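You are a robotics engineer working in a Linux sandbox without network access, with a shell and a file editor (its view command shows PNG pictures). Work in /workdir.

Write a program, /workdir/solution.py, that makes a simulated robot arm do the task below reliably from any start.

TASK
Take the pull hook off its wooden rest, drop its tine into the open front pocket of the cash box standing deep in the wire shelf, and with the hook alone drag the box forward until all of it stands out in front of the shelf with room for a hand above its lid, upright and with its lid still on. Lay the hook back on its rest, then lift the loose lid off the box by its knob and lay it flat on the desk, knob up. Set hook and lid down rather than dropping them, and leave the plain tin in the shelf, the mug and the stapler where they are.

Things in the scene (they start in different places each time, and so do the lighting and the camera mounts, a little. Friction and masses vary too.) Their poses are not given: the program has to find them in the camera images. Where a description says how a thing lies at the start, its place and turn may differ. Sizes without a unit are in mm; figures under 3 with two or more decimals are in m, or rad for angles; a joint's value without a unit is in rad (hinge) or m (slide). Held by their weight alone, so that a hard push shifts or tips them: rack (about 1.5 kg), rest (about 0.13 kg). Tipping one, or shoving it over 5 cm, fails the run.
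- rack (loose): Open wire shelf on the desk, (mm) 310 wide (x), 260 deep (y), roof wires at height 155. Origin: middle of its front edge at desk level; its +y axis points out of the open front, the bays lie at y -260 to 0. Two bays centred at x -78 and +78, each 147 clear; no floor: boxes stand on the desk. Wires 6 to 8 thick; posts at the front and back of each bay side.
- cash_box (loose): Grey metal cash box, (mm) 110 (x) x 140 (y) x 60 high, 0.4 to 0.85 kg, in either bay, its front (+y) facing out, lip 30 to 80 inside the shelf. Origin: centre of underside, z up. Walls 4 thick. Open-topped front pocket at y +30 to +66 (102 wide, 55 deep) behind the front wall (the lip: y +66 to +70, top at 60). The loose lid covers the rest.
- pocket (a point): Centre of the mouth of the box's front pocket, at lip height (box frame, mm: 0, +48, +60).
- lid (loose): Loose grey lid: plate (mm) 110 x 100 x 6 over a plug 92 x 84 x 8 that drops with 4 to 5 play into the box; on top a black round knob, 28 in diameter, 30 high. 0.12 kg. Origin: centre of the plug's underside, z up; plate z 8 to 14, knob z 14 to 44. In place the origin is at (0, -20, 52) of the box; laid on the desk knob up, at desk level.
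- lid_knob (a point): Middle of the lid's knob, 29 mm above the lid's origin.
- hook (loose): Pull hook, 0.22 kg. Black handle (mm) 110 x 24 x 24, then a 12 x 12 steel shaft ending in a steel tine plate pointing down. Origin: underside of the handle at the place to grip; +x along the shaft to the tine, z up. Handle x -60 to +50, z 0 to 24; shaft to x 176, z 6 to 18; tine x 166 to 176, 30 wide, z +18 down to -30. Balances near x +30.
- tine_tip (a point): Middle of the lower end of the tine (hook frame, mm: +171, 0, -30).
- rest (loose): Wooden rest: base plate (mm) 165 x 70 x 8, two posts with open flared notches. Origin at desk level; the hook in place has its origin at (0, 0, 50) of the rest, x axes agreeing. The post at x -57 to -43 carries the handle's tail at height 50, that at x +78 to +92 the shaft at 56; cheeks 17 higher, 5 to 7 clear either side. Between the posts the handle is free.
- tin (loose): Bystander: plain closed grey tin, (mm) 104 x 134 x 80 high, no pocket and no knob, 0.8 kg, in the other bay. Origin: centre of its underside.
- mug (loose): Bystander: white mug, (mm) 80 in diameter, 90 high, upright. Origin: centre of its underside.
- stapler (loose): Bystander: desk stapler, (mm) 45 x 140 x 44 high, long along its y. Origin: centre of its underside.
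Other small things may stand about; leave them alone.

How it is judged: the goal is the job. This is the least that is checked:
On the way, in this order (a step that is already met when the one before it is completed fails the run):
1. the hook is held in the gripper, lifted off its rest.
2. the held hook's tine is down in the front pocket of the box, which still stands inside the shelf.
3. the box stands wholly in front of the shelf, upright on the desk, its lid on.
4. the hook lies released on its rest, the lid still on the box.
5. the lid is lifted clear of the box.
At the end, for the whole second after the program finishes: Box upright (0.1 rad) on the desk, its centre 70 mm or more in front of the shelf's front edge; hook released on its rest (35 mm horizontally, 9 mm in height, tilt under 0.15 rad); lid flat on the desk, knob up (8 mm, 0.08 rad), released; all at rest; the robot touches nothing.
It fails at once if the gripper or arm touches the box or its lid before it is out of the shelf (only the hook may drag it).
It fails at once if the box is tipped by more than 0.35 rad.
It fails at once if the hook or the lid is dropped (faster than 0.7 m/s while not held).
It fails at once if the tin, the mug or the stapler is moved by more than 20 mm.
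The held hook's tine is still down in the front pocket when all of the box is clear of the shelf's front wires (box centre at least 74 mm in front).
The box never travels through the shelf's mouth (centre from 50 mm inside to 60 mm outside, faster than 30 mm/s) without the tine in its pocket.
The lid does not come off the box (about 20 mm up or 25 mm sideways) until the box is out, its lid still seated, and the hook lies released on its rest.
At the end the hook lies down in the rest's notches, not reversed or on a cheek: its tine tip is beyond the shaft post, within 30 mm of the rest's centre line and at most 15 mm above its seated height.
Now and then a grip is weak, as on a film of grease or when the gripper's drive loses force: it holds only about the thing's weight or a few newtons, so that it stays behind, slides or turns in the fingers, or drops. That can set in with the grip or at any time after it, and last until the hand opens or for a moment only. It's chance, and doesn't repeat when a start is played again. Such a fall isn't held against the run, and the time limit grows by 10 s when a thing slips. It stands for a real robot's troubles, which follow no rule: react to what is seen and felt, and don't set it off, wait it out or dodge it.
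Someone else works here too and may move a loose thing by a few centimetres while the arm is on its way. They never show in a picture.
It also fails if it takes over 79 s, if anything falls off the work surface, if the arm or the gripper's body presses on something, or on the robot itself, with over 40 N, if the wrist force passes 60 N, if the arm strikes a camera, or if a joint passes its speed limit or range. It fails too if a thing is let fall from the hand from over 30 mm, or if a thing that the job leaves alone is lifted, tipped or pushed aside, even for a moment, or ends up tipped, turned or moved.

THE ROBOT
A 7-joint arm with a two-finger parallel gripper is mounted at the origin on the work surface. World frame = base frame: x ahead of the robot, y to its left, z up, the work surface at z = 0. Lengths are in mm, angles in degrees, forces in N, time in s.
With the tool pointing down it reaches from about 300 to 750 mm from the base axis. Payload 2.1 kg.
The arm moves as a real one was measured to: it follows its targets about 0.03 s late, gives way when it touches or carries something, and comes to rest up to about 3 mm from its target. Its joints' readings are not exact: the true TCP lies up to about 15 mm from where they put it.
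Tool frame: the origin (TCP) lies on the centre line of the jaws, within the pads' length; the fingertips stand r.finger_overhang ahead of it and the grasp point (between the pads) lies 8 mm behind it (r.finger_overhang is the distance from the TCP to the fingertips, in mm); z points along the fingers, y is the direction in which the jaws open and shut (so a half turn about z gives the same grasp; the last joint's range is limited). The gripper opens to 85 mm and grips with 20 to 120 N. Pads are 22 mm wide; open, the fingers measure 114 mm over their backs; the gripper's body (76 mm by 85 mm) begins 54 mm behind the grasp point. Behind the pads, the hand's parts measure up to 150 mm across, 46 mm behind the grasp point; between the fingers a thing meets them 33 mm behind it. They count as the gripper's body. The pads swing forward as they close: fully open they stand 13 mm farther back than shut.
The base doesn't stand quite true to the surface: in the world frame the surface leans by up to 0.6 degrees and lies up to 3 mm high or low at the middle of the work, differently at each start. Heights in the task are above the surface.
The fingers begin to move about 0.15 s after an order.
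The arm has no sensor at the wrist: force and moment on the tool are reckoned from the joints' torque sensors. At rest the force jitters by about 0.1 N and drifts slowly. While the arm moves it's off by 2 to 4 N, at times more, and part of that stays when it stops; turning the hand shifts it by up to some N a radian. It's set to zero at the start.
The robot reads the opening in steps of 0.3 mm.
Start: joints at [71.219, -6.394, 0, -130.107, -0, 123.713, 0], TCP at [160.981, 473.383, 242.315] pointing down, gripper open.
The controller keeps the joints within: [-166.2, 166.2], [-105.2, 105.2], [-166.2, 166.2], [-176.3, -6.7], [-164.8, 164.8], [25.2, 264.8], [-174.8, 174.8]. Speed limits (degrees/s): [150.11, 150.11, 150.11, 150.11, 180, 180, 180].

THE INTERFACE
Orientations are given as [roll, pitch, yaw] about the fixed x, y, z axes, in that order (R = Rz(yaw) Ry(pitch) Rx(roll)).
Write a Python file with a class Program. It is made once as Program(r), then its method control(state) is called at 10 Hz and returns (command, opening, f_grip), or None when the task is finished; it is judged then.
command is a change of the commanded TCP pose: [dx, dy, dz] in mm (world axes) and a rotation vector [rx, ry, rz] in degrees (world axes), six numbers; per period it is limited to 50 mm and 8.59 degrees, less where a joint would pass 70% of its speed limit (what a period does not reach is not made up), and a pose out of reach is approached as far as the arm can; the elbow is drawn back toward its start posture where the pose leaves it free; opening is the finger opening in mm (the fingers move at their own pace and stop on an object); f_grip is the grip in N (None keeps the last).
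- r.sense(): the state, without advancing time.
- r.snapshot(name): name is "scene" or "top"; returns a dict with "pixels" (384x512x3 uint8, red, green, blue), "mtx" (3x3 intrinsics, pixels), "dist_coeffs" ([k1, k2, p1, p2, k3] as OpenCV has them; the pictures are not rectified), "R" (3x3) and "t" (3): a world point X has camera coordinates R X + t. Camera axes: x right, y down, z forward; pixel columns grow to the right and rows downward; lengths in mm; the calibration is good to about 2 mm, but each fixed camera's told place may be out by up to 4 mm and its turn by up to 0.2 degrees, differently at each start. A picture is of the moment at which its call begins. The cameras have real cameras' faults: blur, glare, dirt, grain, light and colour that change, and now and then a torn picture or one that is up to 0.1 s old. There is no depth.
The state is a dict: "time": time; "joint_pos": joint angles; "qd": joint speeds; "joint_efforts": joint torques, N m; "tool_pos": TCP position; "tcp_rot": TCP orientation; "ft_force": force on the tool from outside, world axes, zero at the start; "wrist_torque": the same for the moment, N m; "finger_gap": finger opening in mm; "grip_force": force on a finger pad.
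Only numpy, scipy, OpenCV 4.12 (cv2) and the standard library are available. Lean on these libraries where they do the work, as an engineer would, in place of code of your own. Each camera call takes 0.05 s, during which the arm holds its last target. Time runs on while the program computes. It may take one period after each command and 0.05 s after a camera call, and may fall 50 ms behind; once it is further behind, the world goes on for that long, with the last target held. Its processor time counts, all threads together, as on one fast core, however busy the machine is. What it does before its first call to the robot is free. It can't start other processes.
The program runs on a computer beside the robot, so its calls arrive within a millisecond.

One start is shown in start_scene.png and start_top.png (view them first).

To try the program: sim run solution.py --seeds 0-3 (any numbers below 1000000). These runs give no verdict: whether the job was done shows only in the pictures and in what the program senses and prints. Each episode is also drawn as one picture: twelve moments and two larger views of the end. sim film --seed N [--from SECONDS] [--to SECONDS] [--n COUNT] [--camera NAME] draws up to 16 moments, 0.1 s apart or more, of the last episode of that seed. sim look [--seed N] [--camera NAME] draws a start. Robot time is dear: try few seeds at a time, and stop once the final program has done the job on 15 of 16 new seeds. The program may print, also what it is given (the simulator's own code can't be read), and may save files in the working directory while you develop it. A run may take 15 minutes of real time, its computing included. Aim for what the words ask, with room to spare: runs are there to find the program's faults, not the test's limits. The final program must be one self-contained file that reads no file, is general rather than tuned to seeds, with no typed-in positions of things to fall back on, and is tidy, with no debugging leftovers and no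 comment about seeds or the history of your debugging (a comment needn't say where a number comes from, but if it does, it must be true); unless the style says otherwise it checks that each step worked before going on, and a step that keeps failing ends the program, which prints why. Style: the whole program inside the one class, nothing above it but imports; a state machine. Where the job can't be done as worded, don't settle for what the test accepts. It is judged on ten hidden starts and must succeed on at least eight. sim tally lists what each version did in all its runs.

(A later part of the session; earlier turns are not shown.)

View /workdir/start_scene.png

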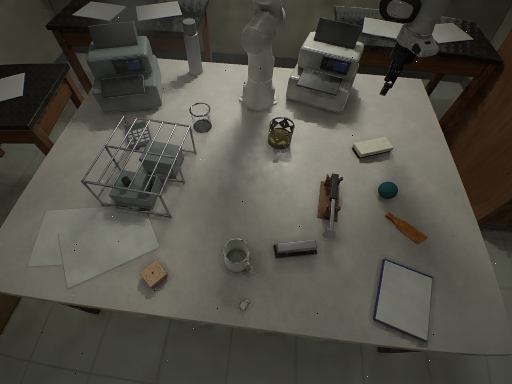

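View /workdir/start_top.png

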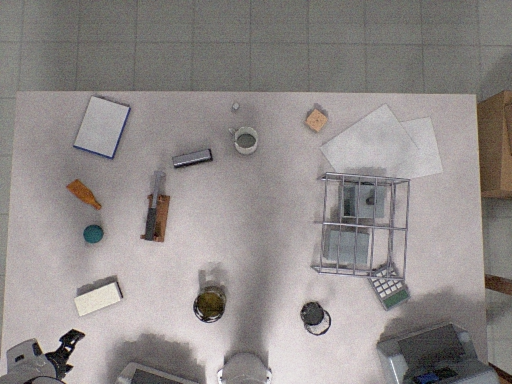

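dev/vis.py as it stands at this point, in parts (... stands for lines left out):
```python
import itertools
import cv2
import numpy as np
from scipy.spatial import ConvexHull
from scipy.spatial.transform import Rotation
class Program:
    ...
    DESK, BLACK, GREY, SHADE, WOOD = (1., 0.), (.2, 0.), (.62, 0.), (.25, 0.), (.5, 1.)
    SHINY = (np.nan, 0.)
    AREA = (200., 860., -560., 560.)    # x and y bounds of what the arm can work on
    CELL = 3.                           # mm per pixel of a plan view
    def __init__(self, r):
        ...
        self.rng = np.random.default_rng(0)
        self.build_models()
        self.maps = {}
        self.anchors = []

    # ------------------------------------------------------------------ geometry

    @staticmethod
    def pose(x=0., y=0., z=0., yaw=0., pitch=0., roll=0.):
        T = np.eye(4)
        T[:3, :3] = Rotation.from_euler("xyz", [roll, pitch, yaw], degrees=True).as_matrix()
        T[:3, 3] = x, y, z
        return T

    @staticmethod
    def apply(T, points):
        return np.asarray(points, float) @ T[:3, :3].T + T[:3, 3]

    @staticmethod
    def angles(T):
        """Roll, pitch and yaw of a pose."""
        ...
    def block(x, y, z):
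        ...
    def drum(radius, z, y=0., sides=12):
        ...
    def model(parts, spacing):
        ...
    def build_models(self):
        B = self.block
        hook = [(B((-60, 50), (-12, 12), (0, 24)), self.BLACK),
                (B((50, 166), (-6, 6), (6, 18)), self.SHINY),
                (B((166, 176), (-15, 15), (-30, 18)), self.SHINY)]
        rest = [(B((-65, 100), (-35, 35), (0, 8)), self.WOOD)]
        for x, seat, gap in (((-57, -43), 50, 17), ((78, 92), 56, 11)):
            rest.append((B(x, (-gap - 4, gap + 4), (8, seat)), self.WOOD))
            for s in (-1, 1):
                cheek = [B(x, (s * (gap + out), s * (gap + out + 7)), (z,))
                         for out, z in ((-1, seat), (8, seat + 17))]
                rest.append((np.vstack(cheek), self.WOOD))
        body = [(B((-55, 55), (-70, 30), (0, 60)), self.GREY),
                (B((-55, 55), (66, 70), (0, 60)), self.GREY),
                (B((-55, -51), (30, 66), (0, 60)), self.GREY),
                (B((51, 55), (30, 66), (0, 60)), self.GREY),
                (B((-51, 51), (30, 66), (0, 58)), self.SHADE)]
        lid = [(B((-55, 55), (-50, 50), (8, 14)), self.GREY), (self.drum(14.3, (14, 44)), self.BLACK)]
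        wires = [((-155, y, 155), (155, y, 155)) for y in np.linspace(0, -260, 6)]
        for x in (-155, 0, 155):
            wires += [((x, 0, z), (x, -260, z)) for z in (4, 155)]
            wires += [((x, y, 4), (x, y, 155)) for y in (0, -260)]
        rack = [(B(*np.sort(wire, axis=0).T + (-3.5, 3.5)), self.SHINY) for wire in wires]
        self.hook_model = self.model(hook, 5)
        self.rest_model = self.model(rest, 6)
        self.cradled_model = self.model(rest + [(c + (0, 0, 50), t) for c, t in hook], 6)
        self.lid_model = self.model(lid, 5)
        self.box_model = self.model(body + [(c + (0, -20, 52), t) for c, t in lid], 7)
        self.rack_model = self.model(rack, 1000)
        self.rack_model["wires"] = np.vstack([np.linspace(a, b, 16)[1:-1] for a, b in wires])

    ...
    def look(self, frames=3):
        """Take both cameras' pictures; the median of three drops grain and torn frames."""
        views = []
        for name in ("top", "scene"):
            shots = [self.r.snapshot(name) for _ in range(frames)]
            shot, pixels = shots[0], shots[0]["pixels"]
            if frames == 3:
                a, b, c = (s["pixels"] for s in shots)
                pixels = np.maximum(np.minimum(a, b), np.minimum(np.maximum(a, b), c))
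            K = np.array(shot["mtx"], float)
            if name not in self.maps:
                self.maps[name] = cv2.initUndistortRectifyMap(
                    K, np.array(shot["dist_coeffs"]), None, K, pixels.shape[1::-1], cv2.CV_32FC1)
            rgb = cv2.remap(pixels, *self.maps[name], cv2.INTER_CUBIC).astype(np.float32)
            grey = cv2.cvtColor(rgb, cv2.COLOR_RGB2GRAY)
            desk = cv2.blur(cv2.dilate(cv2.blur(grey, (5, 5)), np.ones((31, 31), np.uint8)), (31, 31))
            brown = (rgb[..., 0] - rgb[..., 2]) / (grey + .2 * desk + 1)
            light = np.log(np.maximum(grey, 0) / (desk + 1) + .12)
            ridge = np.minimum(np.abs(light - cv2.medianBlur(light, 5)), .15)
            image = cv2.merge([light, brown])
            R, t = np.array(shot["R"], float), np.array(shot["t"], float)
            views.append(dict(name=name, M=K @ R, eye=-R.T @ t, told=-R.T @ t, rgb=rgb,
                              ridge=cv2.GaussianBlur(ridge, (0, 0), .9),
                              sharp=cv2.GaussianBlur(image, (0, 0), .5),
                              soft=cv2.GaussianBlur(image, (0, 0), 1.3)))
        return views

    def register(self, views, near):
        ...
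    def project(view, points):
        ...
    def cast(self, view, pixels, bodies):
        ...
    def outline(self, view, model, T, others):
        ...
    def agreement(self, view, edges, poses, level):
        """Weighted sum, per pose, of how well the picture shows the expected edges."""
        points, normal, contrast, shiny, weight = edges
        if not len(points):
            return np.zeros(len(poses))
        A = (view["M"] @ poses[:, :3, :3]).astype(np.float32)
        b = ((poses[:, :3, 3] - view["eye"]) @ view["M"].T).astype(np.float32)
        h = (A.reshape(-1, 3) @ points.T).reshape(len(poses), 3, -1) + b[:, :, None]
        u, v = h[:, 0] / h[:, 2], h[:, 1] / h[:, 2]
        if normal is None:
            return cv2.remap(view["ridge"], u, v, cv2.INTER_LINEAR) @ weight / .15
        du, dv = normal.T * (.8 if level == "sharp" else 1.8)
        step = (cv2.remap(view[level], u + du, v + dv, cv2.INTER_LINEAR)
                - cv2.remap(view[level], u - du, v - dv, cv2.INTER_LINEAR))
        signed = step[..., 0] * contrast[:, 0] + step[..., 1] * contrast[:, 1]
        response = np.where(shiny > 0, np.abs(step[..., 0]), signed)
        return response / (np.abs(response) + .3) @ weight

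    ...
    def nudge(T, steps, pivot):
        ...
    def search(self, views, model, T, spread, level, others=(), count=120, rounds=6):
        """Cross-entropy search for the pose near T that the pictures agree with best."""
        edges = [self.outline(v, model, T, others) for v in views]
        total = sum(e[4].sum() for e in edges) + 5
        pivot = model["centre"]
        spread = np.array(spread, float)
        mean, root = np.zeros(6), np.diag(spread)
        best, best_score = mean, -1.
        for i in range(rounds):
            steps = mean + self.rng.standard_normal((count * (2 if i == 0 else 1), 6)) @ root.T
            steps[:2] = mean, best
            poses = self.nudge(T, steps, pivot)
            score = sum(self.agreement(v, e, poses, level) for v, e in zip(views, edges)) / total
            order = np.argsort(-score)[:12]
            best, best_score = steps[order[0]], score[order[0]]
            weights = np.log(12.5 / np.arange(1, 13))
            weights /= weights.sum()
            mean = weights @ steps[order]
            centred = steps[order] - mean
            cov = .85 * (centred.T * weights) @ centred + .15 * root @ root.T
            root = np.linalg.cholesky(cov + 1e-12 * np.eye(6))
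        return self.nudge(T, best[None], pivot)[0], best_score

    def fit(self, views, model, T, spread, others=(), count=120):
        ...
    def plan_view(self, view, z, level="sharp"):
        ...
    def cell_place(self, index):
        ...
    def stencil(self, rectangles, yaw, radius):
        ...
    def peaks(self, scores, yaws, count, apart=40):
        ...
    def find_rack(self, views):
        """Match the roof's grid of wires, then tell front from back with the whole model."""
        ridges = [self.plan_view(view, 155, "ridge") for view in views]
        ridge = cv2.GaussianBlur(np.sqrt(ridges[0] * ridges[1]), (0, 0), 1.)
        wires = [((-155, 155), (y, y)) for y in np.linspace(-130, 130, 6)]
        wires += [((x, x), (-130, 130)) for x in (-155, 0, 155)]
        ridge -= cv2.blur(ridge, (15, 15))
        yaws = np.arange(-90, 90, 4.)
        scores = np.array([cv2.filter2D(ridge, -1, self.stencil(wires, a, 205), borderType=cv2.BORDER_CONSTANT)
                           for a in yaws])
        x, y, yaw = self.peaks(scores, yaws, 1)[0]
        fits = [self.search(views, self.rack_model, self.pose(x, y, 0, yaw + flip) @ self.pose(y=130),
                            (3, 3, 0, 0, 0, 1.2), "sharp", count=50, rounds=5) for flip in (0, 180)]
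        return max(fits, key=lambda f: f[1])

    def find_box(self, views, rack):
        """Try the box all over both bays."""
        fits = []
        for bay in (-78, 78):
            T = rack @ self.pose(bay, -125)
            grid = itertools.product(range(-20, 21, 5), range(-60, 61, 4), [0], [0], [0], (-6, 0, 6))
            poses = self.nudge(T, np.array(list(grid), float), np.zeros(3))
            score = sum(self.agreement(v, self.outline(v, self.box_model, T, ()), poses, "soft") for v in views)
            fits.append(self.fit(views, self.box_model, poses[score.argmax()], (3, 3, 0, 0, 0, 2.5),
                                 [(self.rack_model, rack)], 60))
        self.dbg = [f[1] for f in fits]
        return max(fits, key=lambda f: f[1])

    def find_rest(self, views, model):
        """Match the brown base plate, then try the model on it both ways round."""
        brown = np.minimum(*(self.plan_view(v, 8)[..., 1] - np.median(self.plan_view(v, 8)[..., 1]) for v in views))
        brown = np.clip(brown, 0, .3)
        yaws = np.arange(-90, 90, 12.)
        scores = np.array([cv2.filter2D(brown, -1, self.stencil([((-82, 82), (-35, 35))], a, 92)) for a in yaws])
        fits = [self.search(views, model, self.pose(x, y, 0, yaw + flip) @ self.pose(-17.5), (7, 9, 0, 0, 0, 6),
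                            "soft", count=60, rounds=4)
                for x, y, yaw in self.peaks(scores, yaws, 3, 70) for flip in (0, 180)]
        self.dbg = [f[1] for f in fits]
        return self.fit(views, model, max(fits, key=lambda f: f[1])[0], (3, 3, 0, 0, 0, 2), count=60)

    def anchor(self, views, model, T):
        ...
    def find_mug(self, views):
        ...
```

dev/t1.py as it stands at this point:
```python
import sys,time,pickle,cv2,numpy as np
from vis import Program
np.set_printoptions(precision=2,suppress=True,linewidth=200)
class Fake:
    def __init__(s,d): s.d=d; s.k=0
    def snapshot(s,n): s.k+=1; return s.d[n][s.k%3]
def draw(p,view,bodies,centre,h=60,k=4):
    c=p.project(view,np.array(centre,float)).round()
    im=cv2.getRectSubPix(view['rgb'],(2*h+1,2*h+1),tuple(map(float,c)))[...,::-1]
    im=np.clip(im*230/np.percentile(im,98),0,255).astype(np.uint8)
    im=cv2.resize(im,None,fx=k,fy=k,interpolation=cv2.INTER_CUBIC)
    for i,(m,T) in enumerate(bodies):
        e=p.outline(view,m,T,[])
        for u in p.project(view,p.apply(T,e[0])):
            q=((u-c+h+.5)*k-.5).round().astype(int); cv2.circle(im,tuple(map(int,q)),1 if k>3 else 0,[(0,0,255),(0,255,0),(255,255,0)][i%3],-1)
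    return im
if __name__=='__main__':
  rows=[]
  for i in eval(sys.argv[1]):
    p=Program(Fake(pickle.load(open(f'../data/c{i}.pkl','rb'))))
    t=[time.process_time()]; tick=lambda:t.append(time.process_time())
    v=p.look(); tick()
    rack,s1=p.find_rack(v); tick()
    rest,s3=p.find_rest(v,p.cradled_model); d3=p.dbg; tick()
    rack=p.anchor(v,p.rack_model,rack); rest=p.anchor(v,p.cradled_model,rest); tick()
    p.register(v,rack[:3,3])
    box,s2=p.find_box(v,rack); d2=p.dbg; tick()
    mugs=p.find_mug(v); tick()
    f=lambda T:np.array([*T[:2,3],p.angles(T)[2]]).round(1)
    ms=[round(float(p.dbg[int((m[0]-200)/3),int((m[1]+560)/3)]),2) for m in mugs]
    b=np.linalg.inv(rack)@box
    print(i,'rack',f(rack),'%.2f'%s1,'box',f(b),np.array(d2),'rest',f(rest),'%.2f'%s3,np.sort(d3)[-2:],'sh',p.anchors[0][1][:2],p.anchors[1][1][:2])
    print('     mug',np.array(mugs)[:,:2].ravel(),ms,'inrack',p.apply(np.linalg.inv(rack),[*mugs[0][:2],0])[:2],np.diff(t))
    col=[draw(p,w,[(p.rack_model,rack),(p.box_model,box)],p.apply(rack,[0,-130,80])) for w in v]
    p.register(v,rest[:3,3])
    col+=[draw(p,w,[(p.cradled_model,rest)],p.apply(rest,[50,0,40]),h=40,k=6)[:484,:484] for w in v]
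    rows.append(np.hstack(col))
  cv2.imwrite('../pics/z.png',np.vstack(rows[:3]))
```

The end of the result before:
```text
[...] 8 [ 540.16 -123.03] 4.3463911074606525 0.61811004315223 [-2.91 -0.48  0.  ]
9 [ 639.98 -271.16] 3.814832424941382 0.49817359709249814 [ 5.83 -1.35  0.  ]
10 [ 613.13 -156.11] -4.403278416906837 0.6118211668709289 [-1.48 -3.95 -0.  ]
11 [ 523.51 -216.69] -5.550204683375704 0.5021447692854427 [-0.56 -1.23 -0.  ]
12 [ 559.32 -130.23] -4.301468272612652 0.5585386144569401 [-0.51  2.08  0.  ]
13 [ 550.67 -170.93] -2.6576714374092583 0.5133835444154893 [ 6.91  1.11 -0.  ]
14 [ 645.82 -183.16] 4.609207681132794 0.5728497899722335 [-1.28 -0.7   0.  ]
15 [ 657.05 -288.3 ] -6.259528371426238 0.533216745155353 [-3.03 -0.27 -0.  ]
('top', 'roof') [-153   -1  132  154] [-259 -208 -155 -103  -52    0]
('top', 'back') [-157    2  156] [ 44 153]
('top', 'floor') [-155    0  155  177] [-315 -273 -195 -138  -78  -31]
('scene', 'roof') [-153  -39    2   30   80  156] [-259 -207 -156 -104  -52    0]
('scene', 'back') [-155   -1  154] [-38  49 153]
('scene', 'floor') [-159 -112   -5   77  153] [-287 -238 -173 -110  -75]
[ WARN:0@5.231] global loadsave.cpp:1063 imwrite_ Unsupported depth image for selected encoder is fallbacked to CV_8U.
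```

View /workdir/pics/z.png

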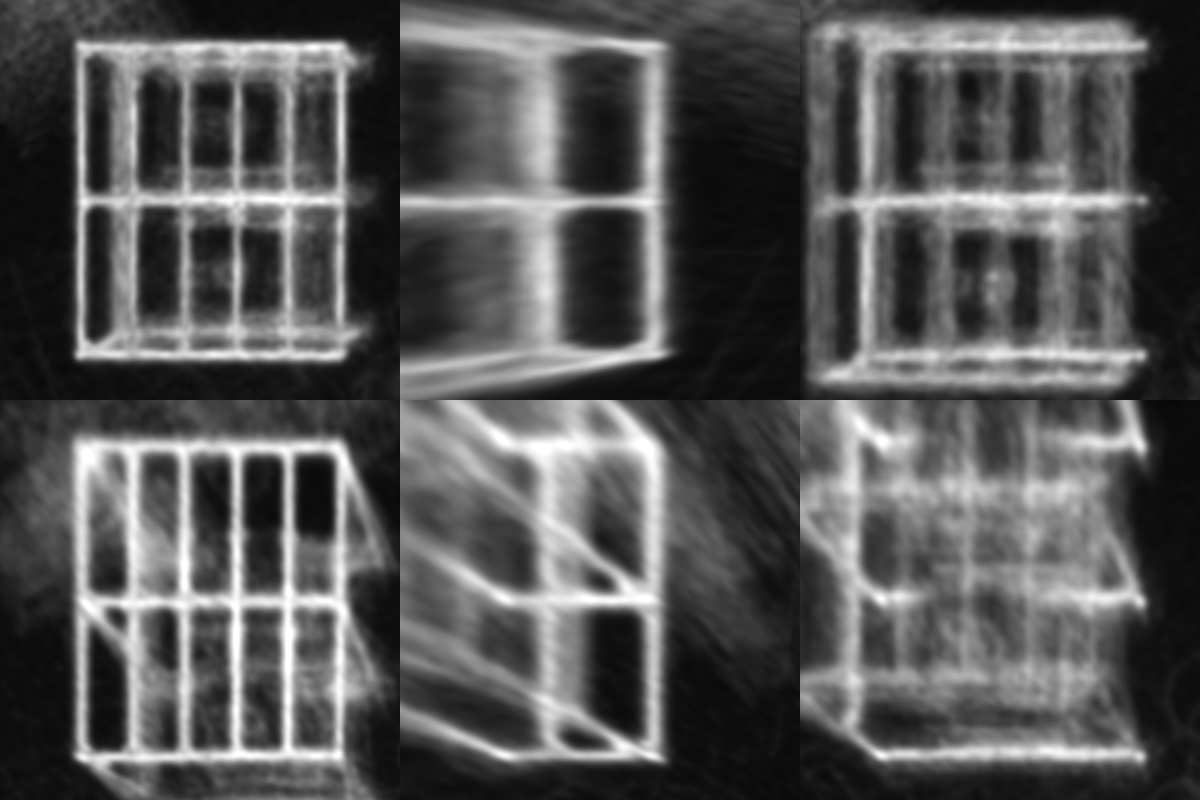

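```bash
cd /workdir/dev; python3 - <<'E'
s=open('vis.py').read()
s=s.replace('''        for x in (-155, 0, 155):
            wires +=''','''        wires.append(((-155, -260, 45), (155, -260, 45)))
        for x in (-155, 0, 155):
            wires +=''',1)
s=s.replace('''        return max(fits, key=lambda f: f[1])

    def find_box''','''        self.dbg = [f[1] for f in fits]
        return max(fits, key=lambda f: f[1])

    def find_box''')
open('vis.py','w').write(s)
s=open('t1.py').read()
s=s.replace("rack,s1=p.find_rack(v);","rack,s1=p.find_rack(v); d1=p.dbg;").replace("'%.2f'%s1","np.array(d1)")
s=s.replace("    print('     mug'","    if len(sys.argv)>2: print('     mug'")
open('t1.py','w').write(s)
E
python3 t1.py '[12,10,14,0,1,2,3,4,5,6,7,8,9,11,13,15]'
```

View /workdir/pics/z.png

```text
12 rack [ 559.5 -130.6   -4.4] [0.56 0.54] box [  79.7 -106.2   -3.3] [0.09 0.19] rest [197. 117.  15.] 0.12 [0.17 0.18] sh [0.18 2.25] [ 0.38 -0.97]
10 rack [ 613.8 -155.8   -4.6] [0.62 0.59] box [  74.3 -102.4    3.3] [0.13 0.26] rest [425.5 248.2  -8.2] 0.38 [0.32 0.43] sh [-1.09 -3.13] [ 1.2  -3.57]
14 rack [ 645.4 -183.2    4.8] [0.57 0.55] box [ -75.7 -121.4    1.6] [0.33 0.1 ] rest [420.4 437.8  -0.1] 0.31 [0.28 0.34] sh [-1.37 -0.42] [ 0.07 -0.89]
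0 rack [ 497.9 -140.8   -6.3] [0.58 0.55] box [  87.6 -103.5   -9. ] [0.14 0.16] rest [463.2 338.6 -13.8] 0.31 [0.27 0.36] sh [11.18  2.82] [13.7  -0.08]
1 rack [ 550.4 -116.3    6.3] [0.56 0.55] box [  78.7 -146.9   -0.8] [0.16 0.39] rest [421.6 400.7   7.3] 0.30 [0.27 0.34] sh [-5.54  5.32] [-4.19  7.6 ]
2 rack [ 542.2 -229.3   -5.2] [0.53 0.51] box [  77.4 -117.    -4.2] [0.14 0.32] rest [515.6 205.3  -4. ] 0.39 [0.34 0.44] sh [ 5.5  -5.01] [ 5.58 -2.19]
3 rack [ 527.8 -234.7    0.6] [0.59 0.56] box [  81.1 -143.5   -3.1] [0.08 0.29] rest [480.9 365.3 -13.9] 0.37 [0.3 0.4] sh [-0.32 -2.22] [-1.09 -1.27]
4 rack [ 538.3 -101.7   -5.6] [0.61 0.59] box [  85.7 -122.    -2.8] [0.14 0.24] rest [457.1 356.9   5.9] 0.31 [0.27 0.37] sh [4.02 0.9 ] [ 5.36 -3.26]
5 rack [ 568.1 -190.8   -2.7] [0.58 0.56] box [ -82.6 -128.4   -3.8] [0.34 0.13] rest [426.6 298.1   1.7] 0.38 [0.27 0.4 ] sh [-2.74  2.91] [4.46 0.51]
6 rack [ 618.6 -244.1   -1.5] [0.63 0.6 ] box [ -71.5 -118.5   -0.9] [0.35 0.1 ] rest [430.8 304.    3.8] 0.34 [0.28 0.38] sh [-0.87 -2.19] [ 0.25 -4.51]
7 rack [500.4 -98.5  -3.5] [0.65 0.62] box [  85.6 -126.     4.5] [0.14 0.3 ] rest [391.5 414.7  -7.4] 0.32 [0.26 0.35] sh [ 2.8 -2.1] [ 3.23 -4.33]
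8 rack [ 540.3 -123.     4.3] [0.62 0.6 ] box [ -71.3 -129.2   -0.2] [0.36 0.07] rest [390.9 444.6  11.8] 0.32 [0.27 0.35] sh [-2.56 -0.47] [-5.47  2.2 ]
9 rack [ 640.  -271.3    3.8] [0.5  0.48] box [ -75.7 -104.2    3.2] [0.31 0.09] rest [425.2 429.4  -5.8] 0.30 [0.24 0.33] sh [ 5.73 -1.54] [ 9.77 -3.03]
11 rack [ 523.7 -216.2   -5.8] [0.51 0.48] box [ -80.7 -101.2   -4.7] [0.32 0.09] rest [532.2 240.6  14.2] 0.35 [0.27 0.37] sh [-0.73 -0.43] [-4.06  0.36]
13 rack [ 551.  -171.    -2.7] [0.51 0.49] box [  83.6 -100.    -2.8] [0.14 0.22] rest [477.3 335.7  -6.8] 0.31 [0.24 0.35] sh [7.17 1.26] [4.68 1.12]
15 rack [ 656.8 -288.1   -6.2] [0.53 0.51] box [ -76.5 -140.7   -0.9] [0.34 0.11] rest [411.5 262.7  -3.9] 0.37 [0.28 0.41] sh [-3.07 -0.12] [-2.8   2.54]
```

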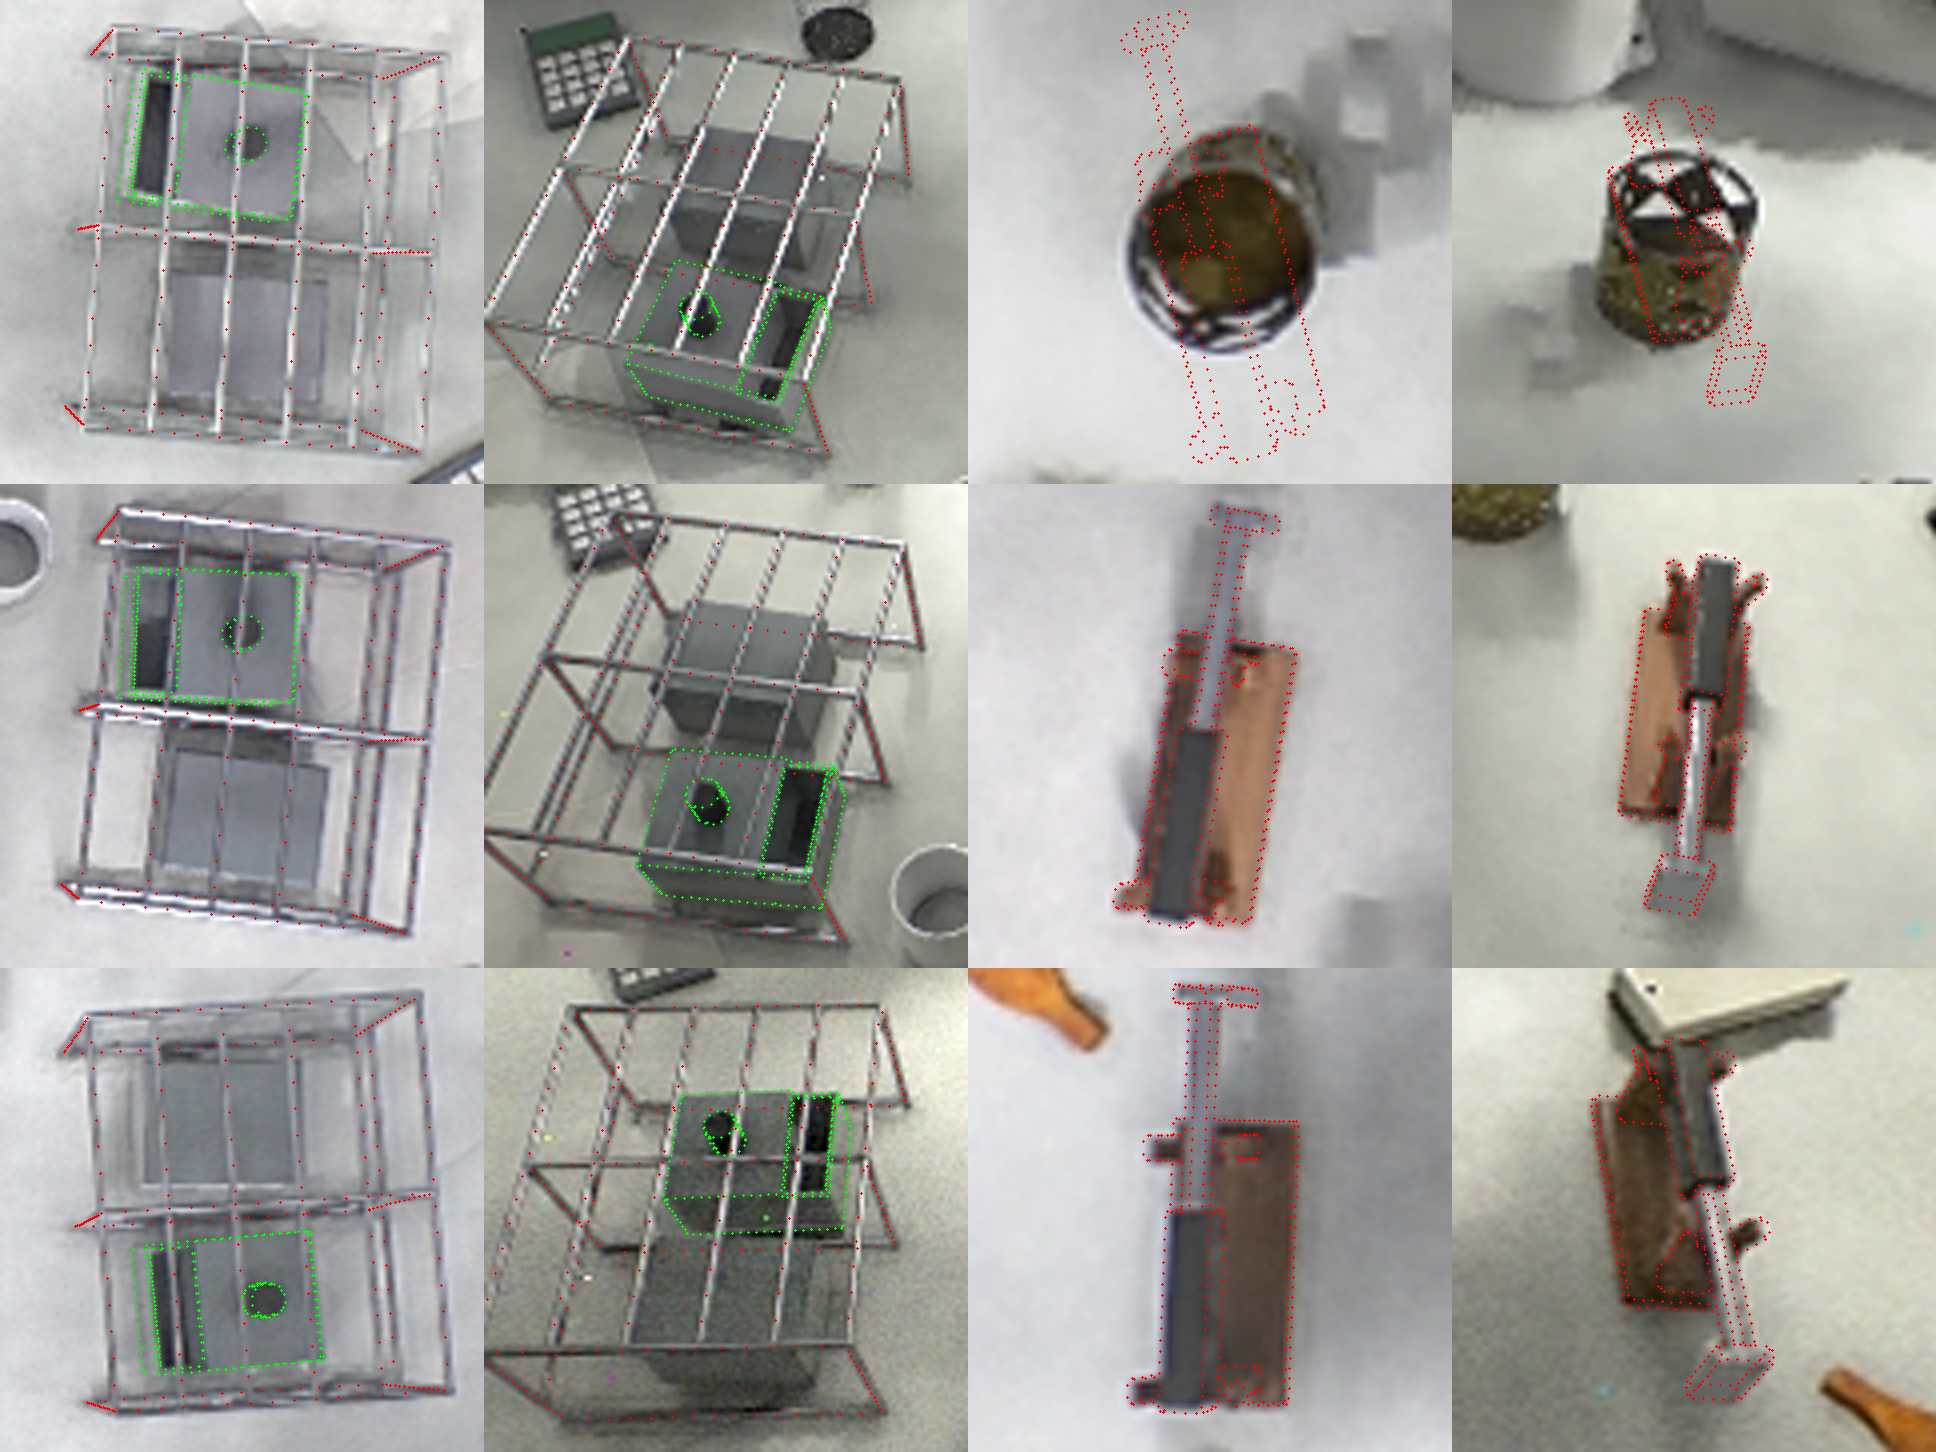

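```bash
cd /workdir/dev; python3 - <<'E'
s=open('vis.py').read()
s=s.replace("brown = (rgb[..., 0] - rgb[..., 2]) / (grey + .2 * desk + 1)","brown = 2 * (rgb[..., 0] - rgb[..., 1]) / (grey + .2 * desk + 1)")
s=s.replace('''        brown = np.minimum(*(self.plan_view(v, 8)[..., 1] - np.median(self.plan_view(v, 8)[..., 1]) for v in views))
        brown = np.clip(brown, 0, .3)
''','''        plans = [self.plan_view(view, 8)[..., 1] for view in views]
        brown = sum(np.clip(plan - np.median(plan) - .05, 0, .25) for plan in plans)
''').replace("self.peaks(scores, yaws, 3, 70)","self.peaks(scores, yaws, 3, 100)")
s=s.replace('''        self.rack_model = self''','''        knob = [(x, y, 40) for x in (-7, 0, 7) for y in (-7, 0, 7)]
        plate = [(x, y, 14) for x in (-45, -30, 30, 45) for y in (-38, -24, 24, 38)]
        pocket = [(x, y, 8) for x in range(-42, 43, 14) for y in (60, 68, 76)]
        self.lid_model["spots"] = [(np.array(knob), np.array(plate))]
        self.box_model["spots"] = [(np.add(dark, (0, -20, 52)), np.add(plate, (0, -20, 52)))
                                   for dark in (knob, pocket)]
        self.rack_model = self''')
s=s.replace('''    @staticmethod
    def nudge''','''    def darkness(self, views, model, poses):
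        """How much darker, per pose, the model's dark spots look than the light ones by them."""
        total = np.zeros(len(poses))
        for view, spots in itertools.product(views, model.get("spots", ())):
            dark, light = (cv2.remap(view["sharp"], *self.pixels(view, poses, points), cv2.INTER_LINEAR)
                           [..., 0].mean(1) for points in spots)
            total += np.tanh(light - dark) / len(views) / len(model["spots"])
        return total

    @staticmethod
    def pixels(view, poses, points):
        """Columns and rows of model points, one line per pose."""
        A = (view["M"] @ poses[:, :3, :3]).astype(np.float32)
        b = ((poses[:, :3, 3] - view["eye"]) @ view["M"].T).astype(np.float32)
        h = (A.reshape(-1, 3) @ points.T.astype(np.float32)).reshape(len(poses), 3, -1) + b[:, :, None]
        return h[:, 0] / h[:, 2], h[:, 1] / h[:, 2]

    def score(self, views, model, edges, poses, level):
        seen = sum(self.agreement(view, e, poses, level) for view, e in zip(views, edges))
        return seen / (sum(e[4].sum() for e in edges) + 5) + .4 * self.darkness(views, model, poses)

    @staticmethod
    def nudge''')
a=s.index('        A = (view["M"] @ poses'); b=s.index('        if normal is None')
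s=s[:a]+"        u, v = self.pixels(view, poses, points)\n"+s[b:]
s=s.replace("        total = sum(e[4].sum() for e in edges) + 5\n","").replace("score = sum(self.agreement(v, e, poses, level) for v, e in zip(views, edges)) / total","score = self.score(views, model, edges, poses, level)")
s=s.replace('''score = sum(self.agreement(v, self.outline(v, self.box_model, T, ()), poses, "soft") for v in views)''','''edges = [self.outline(view, self.box_model, T, ()) for view in views]
            score = self.score(views, self.box_model, edges, poses, "soft")''').replace("(3, 3, 0, 0, 0, 2.5),\n                                 [(self.rack_model, rack)], 60)","(4, 4, 0, 0, 0, 4),\n                                 [(self.rack_model, rack)], 80)")
open('vis.py','w').write(s)
E
python3 t1.py '[12,13,0,10,14,1,2,3,4,5,6,7,8,9,11,15]'
```

View /workdir/pics/z.png

```text
12 rack [ 559.5 -130.6   -4.4] [0.56 0.54] box [  83.3 -104.    -3.3] [0.11 0.38] rest [507.3 275.5   4.5] 0.34 [0.3  0.39] sh [0.18 2.25] [-3.66  2.21]
13 rack [ 551.  -171.    -2.7] [0.51 0.49] box [  83.3 -100.3   -2.6] [0.19 0.42] rest [477.1 336.1  -6.9] 0.33 [0.26 0.37] sh [7.17 1.26] [4.45 1.34]
0 rack [ 497.9 -140.8   -6.3] [0.58 0.55] box [  82.2 -101.4    1.9] [0.14 0.36] rest [463.2 338.5 -13.8] 0.33 [0.3 0.4] sh [11.18  2.82] [13.85 -0.17]
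10 rack [ 613.8 -155.8   -4.6] [0.62 0.59] box [  74.4 -101.8    3.4] [0.12 0.44] rest [425.5 248.4  -8.2] 0.40 [0.34 0.45] sh [-1.09 -3.13] [ 1.37 -3.3 ]
14 rack [ 645.4 -183.2    4.8] [0.57 0.55] box [ -75.7 -121.5    1.8] [0.5 0.1] rest [420.3 438.1  -0.1] 0.32 [0.29 0.36] sh [-1.37 -0.42] [ 0.1  -0.53]
1 rack [ 550.4 -116.3    6.3] [0.56 0.55] box [  78.7 -146.5   -1. ] [0.14 0.56] rest [421.6 400.6   7.4] 0.31 [0.28 0.36] sh [-5.54  5.32] [-4.07  7.57]
2 rack [ 542.2 -229.3   -5.2] [0.53 0.51] box [  77.3 -116.8   -4.1] [0.15 0.51] rest [515.7 205.6  -4.2] 0.40 [0.35 0.45] sh [ 5.5  -5.01] [ 5.56 -2.18]
3 rack [ 527.8 -234.7    0.6] [0.59 0.56] box [  81.6 -143.1   -2.6] [0.07 0.49] rest [480.7 365.4 -14. ] 0.38 [0.33 0.43] sh [-0.32 -2.22] [-1.37 -1.31]
4 rack [ 538.3 -101.7   -5.6] [0.61 0.59] box [  85.3 -122.2   -2.6] [0.13 0.39] rest [457.2 357.3   5.9] 0.33 [0.27 0.38] sh [4.02 0.9 ] [ 5.48 -3.26]
5 rack [ 568.1 -190.8   -2.7] [0.58 0.56] box [ -82.7 -127.8   -4. ] [0.51 0.17] rest [426.4 298.2   1.6] 0.39 [0.28 0.42] sh [-2.74  2.91] [4.29 0.39]
6 rack [ 618.6 -244.1   -1.5] [0.63 0.6 ] box [ -71.1 -118.    -0.7] [0.51 0.13] rest [430.7 304.3   3.8] 0.36 [0.29 0.4 ] sh [-0.87 -2.19] [-1.28 -2.34]
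7 rack [500.4 -98.5  -3.5] [0.65 0.62] box [  85.4 -125.9    4.5] [0.14 0.47] rest [391.4 414.8  -7.5] 0.34 [0.27 0.38] sh [ 2.8 -2.1] [ 3.26 -4.39]
8 rack [ 540.3 -123.     4.3] [0.62 0.6 ] box [ -71.2 -129.2    0.1] [0.55 0.03] rest [390.8 444.9  11.7] 0.34 [0.29 0.37] sh [-2.56 -0.47] [-5.19  2.38]
9 rack [ 640.  -271.3    3.8] [0.5  0.48] box [ -76.5 -104.3    5.3] [0.49 0.13] rest [425.  429.6  -6. ] 0.31 [0.25 0.35] sh [ 5.73 -1.54] [ 9.43 -2.92]
11 rack [ 523.7 -216.2   -5.8] [0.51 0.48] box [ -81.2 -101.4   -4.1] [0.47 0.12] rest [532.2 240.8  14.1] 0.36 [0.31 0.4 ] sh [-0.73 -0.43] [-3.96  0.61]
15 rack [ 656.8 -288.1   -6.2] [0.53 0.51] box [ -76.5 -139.8   -1.1] [0.51 0.12] rest [411.5 262.8  -4. ] 0.39 [0.3  0.43] sh [-3.07 -0.12] [-3.14  2.62]
```

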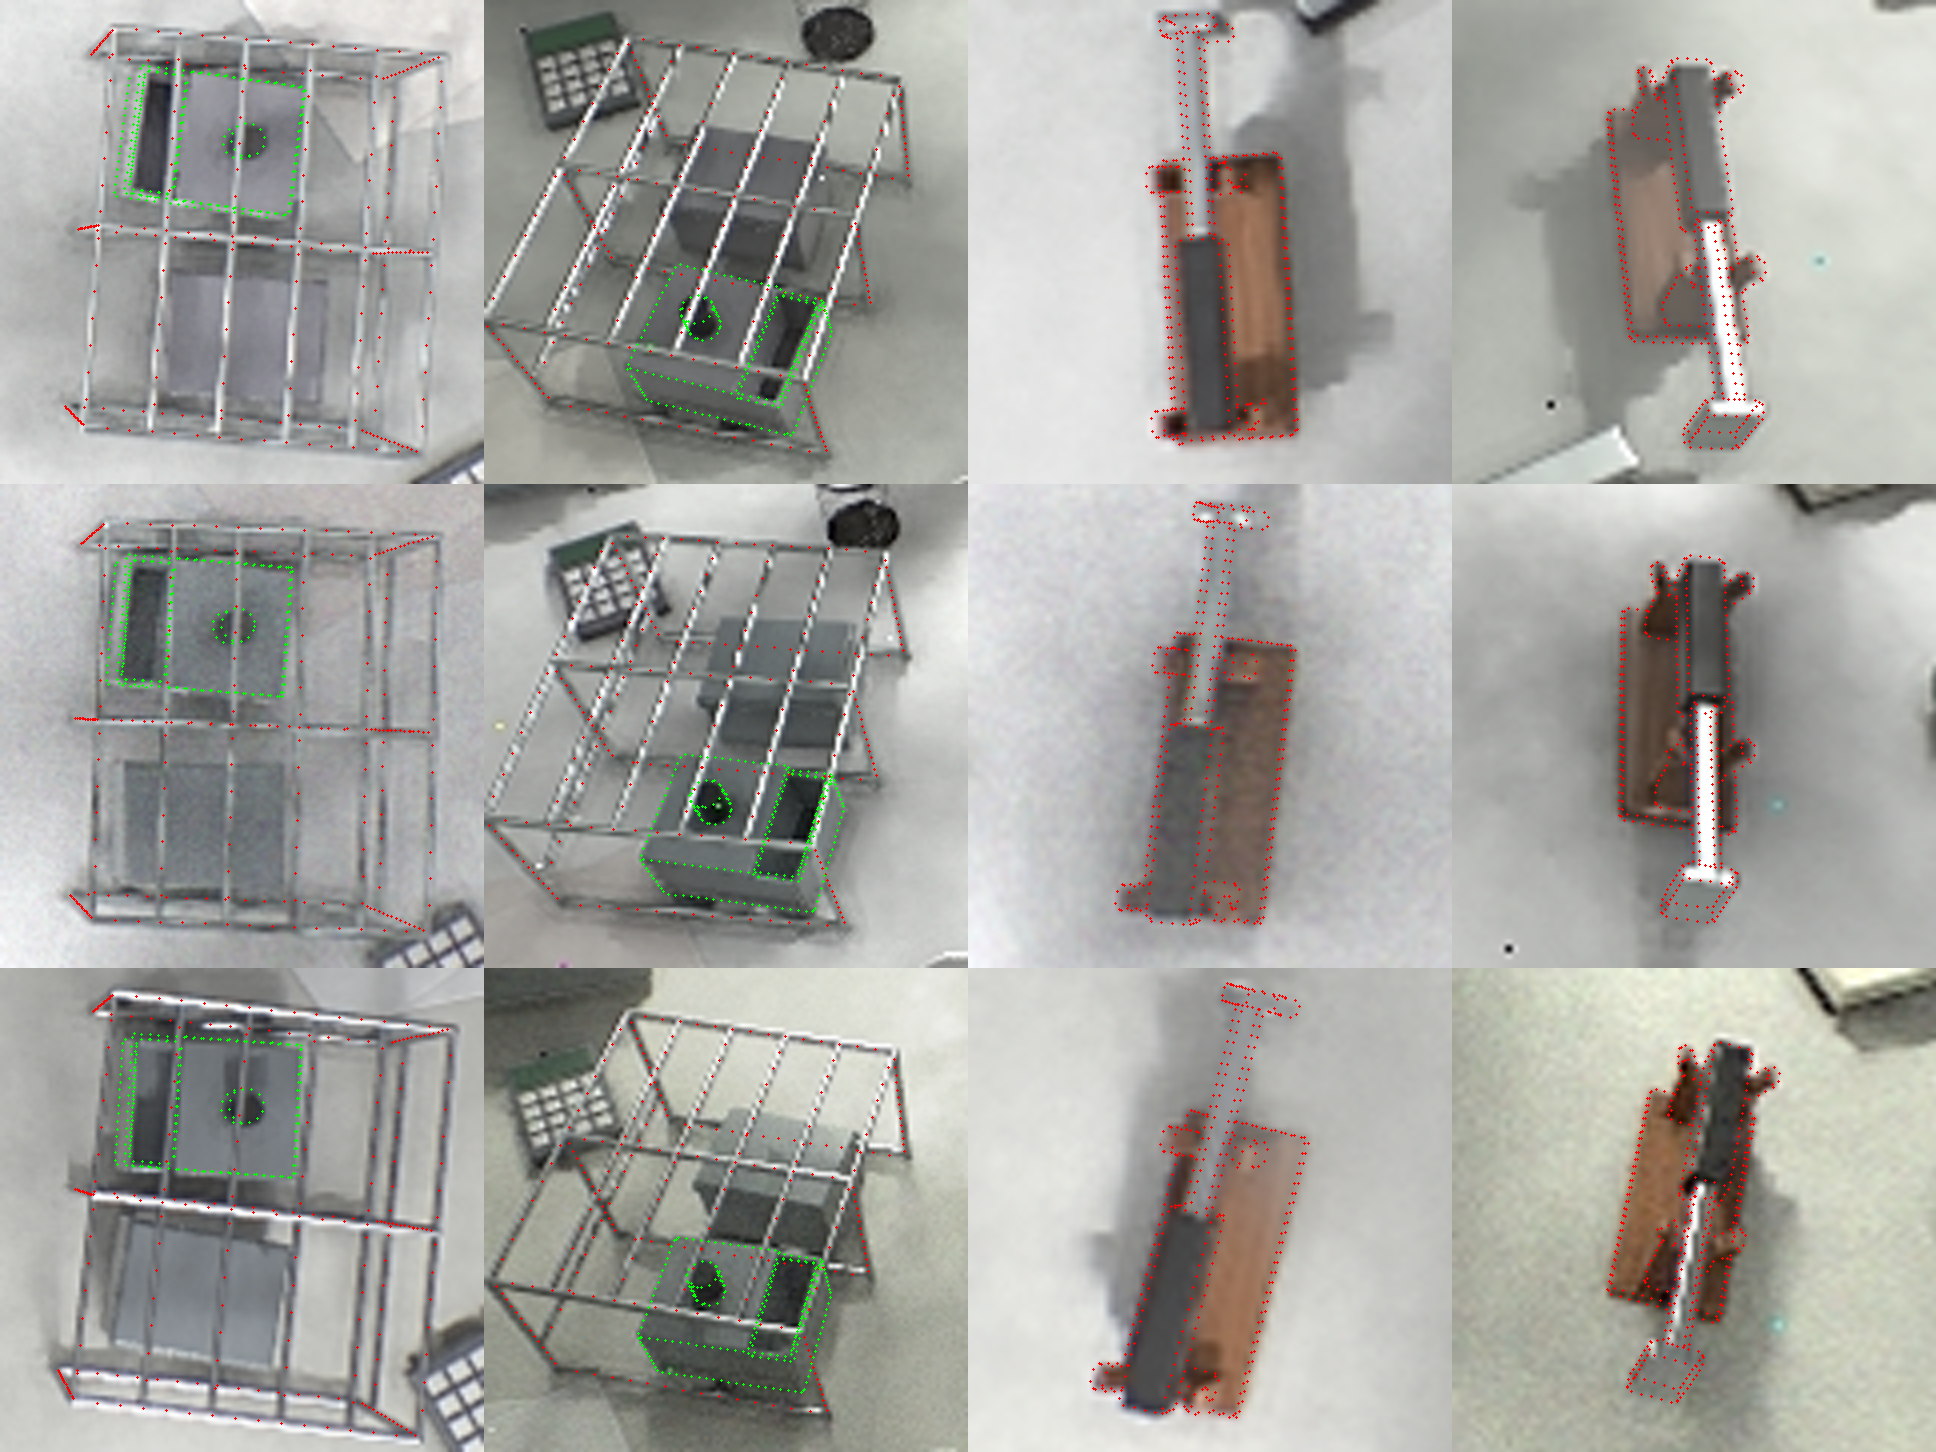

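```bash
cd /workdir/dev; cat > exp_tail.py <<'E'

    def tool(self, st):
        r,p,y = st["tcp_rot"]
        return self.pose(*st["tool_pos"], y, p, r)
    def move(self, T, speed=300., turn=70.):
        A=self.cmd.copy()
        d=T[:3,3]-A[:3,3]; w=Rotation.from_matrix(T[:3,:3]@A[:3,:3].T).as_rotvec(degrees=True)
        n=int(np.ceil(max(np.linalg.norm(d)/speed,np.linalg.norm(w)/turn)*15.7))+2
        s=np.diff(.5-.5*np.cos(np.pi*np.arange(n+1)/n))
        for k in s: yield np.r_[d,w]*k
        self.cmd=T.copy()
    def wait(self,n):
        for _ in range(n): yield np.zeros(6)
    def shot(self,tag):
        yield from self.wait(4)
        st=self.r.sense()
        print(tag,st['time'],'err',(st['tool_pos']-self.cmd[:3,3]).round(1),Rotation.from_matrix(self.tool(st)[:3,:3]@self.cmd[:3,:3].T).as_rotvec(degrees=True).round(2),'F',st['ft_force'].round(2),st['wrist_torque'].round(2),st['finger_gap'],st['grip_force'],st['joint_pos'].round())
        self.rec.append((tag,st,{n:[self.r.snapshot(n) for _ in range(3)] for n in ('top','scene')}))
    def run(self):
        self.rec=[]; self.open=85
        self.cmd=self.tool(self.r.sense())
        v=self.look()
        rack,_=self.find_rack(v); rest,_=self.find_rest(v,self.cradled_model)
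        rack=self.anchor(v,self.rack_model,rack); rest=self.anchor(v,self.cradled_model,rest)
        self.register(v,rack[:3,3]); box,_=self.find_box(v,rack)
        G=self.pose(28,0,12,0,-22,180)@self.pose(z=8)
        hook=rest@self.pose(z=50)
        yield from self.move(self.pose(z=60)@hook@G)
        yield from self.shot('hover85')
        self.open=50
        yield from self.shot('hover50')
        yield from self.move(hook@G,100)
        yield from self.shot('down')
        self.open=0
        yield from self.wait(4)
        yield from self.shot('closed')
        yield from self.move(self.pose(z=80)@hook@G,150)
        yield from self.shot('lifted')
        stage=box@self.pose(0,48+171+120,112,-90)
        yield from self.move(self.pose(z=20)@stage@G)
        yield from self.shot('stage')
        yield from self.move(self.pose(z=80)@hook@G)
        yield from self.move(self.pose(z=1)@hook@G,100)
        self.open=50
        yield from self.shot('put')
        yield from self.move(self.pose(z=80)@hook@G,150)
        K=rack@self.pose((np.linalg.inv(rack)@box)[0,3],120,130,-90)
        yield from self.move(K@self.pose(roll=180))
        yield from self.shot('knob0')
        yield from self.move(K@self.pose(pitch=-20,roll=180))
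        yield from self.shot('knob20')
        import pickle,os
        pickle.dump(dict(rec=self.rec,log=self.log,anchors=self.anchors,rack=rack,box=box,rest=rest),open('/workdir/data/exp%d.pkl'%rack[0,3],'wb'))
    def control(self,st):
        if not hasattr(self,'gen'): self.gen=self.run(); self.log=[]
        self.log.append(st)
        c=next(self.gen,None)
        return None if c is None else (c,self.open,60)
E
cat vis.py exp_tail.py > exp.py; cd ..; time sim run dev/exp.py --seeds 5-6; ls data pics
```

```text
seed 5: ran (23.95 s, 0.45 s of it while the program computed)
  peaks (forces smoothed over 0.04 s; joint_speed as a share of its limit): {'wrist_N': 3.82, 'joint_speed': 0.38}
  printed:
    hover85 3.35 err [-0.4 -0.2  0. ] [-0.05  0.07 -0.01] F [ 1.15 -1.48  0.39] [-0.36  0.08 -0.19] 85.11999999999999 0.0 [  45.    7.  -12. -141.  -39.  164.   68.]
    hover50 4.05 err [-0.4 -0.1  0. ] [-0.02  0.07  0.  ] F [ 0.77 -2.36  0.09] [-0.69  0.23 -0.11] 51.239999999999995 0.0 [  44.    7.  -11. -141.  -39.  164.   68.]
    down 5.95 err [ 0.1 -0.2  0.7] [-0.09 -0.05  0.03] F [ 2.13 -2.57  1.09] [-0.62 -0.24 -0.35] 50.12 0.0 [  48.   17.  -17. -139.  -49.  171.   79.]
    closed 7.05 err [0.4 0.6 1.2] [-0.   -0.12 -0.05] F [ 2.83 -2.53  0.49] [-0.78 -0.44 -0.37] 23.24 59.33921456336975 [  49.   17.  -18. -139.  -48.  172.   78.]
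    lifted 8.85 err [-0.2  0.2 -1.5] [-0.02  0.02 -0.07] F [ 2.02 -1.53 -1.76] [-0.37 -0.   -0.32] 23.24 58.927454352378845 [  45.    5.  -11. -142.  -36.  162.   65.]
    stage 12.05 err [-0.5  1.1 -1.6] [ 0.25 -0.    0.  ] F [ 2.29 -2.62 -1.73] [-0.18 -1.05 -0.34] 23.24 58.90899181365967 [  22.   11.  -15. -127.  -24.  129.  121.]
    put 16.75 err [ 0.2 -0.2  0.7] [-0.06 -0.08 -0.05] F [ 1.29 -1.68  1.85] [-0.2   0.03 -0.21] 50.12 0.0 [  40.   16.   -9. -139.  -54.  170.   82.]
    knob0 20.95 err [-0.4  0.6  0.1] [-0.01 -0.07 -0.04] F [ 2.87 -6.07  1.44] [-1.7  -1.26 -1.3 ] 50.12 0.0 [   7.    3.  -15. -137.    1.  141.   84.]
    knob20 22.35 err [-0.3  1.5 -0.4] [ 0.15 -0.02 -0.05] F [ 3.73 -2.14  1.19] [-0.3  -1.57 -0.36] 50.12 0.0 [   9.    5.   -9. -136.  -28.  137.  114.]
seed 6: ran (23.86 s, 0.46 s of it while the program computed)
  peaks (forces smoothed over 0.04 s; joint_speed as a share of its limit): {'wrist_N': 4.07, 'joint_speed': 0.37}
  printed:
    hover85 3.3583 err [-0.4 -0.2  0. ] [-0.05  0.07 -0.01] F [ 2.45 -3.48  2.01] [-0.86  0.11  0.51] 85.11999999999999 0.0 [  46.    8.  -13. -141.  -37.  165.   64.]
    hover50 4.0583 err [-0.4 -0.1 -0. ] [-0.02  0.06  0.  ] F [ 2.42 -3.19  1.17] [-0.73  0.1   0.48] 51.239999999999995 0.0 [  45.    8.  -12. -141.  -37.  165.   64.]
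    down 5.9583 err [ 0.1 -0.1  0.8] [-0.07 -0.06 -0.05] F [ 1.55 -3.3   1.52] [-0.77  0.26  0.36] 50.12 0.0 [  49.   18.  -18. -139.  -46.  172.   74.]
    closed 7.0583 err [0.4 0.9 1.4] [ 0.03 -0.12 -0.03] F [ 1.46 -1.7   1.21] [-0.26  0.19  0.39] 23.24 59.15974974632263 [  51.   18.  -19. -139.  -44.  173.   73.]
    lifted 8.8583 err [-0.2  0.1 -1.5] [-0.02  0.03 -0.08] F [ 1.1  -2.34 -0.45] [-0.65  0.55  0.27] 23.24 58.79158973693848 [  47.    6.  -13. -141.  -34.  162.   61.]
    stage 11.9583 err [-0.3  1.  -1.8] [0.21 0.01 0.03] F [-3.11 -6.86 -0.29] [-0.39  0.65  1.13] 23.24 58.807180523872375 [  20.   14.  -18. -123.  -24.  133.  111.]
    put 16.5583 err [ 0.2 -0.1  0.9] [-0.06 -0.1  -0.07] F [ 1.33 -3.32  2.37] [-0.89  0.33  0.33] 50.12 0.0 [  41.   17.  -10. -138.  -52.  171.   79.]
    knob0 20.8583 err [-0.1  0.8 -0.6] [ 0.05 -0.02 -0.02] F [-2.97 -6.86  0.55] [-0.91  0.39  1.29] 50.12 0.0 [   2.   14.  -15. -124.    5.  137.   75.]
    knob20 22.2583 err [-0.   1.4 -0.6] [ 0.15 -0.06  0.04] F [-3.1  -6.14  2.26] [-0.49  0.74  1.06] 50.12 0.0 [   9.   14.  -15. -125.  -24.  137.  104.]
seed 5 drawn, picture: /workdir/pics/film_18_5.png
seed 6 drawn, picture: /workdir/pics/film_18_6.png
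2 run
data:
c0.pkl
c1.pkl
c10.pkl
c11.pkl
c12.pkl
c13.pkl
c14.pkl
c15.pkl
c2.pkl
c3.pkl
c4.pkl
c5.pkl
c6.pkl
c7.pkl
c8.pkl
c9.pkl
exp567.pkl
exp618.pkl

pics:
film_18_5.png
film_18_6.png
look_1.png
m_scene0.png
m_scene1.png
m_top0.png
m_top1.png
z.png
z2.png

real	0m32.066s
user	0m0.025s
sys	0m0.004s
```

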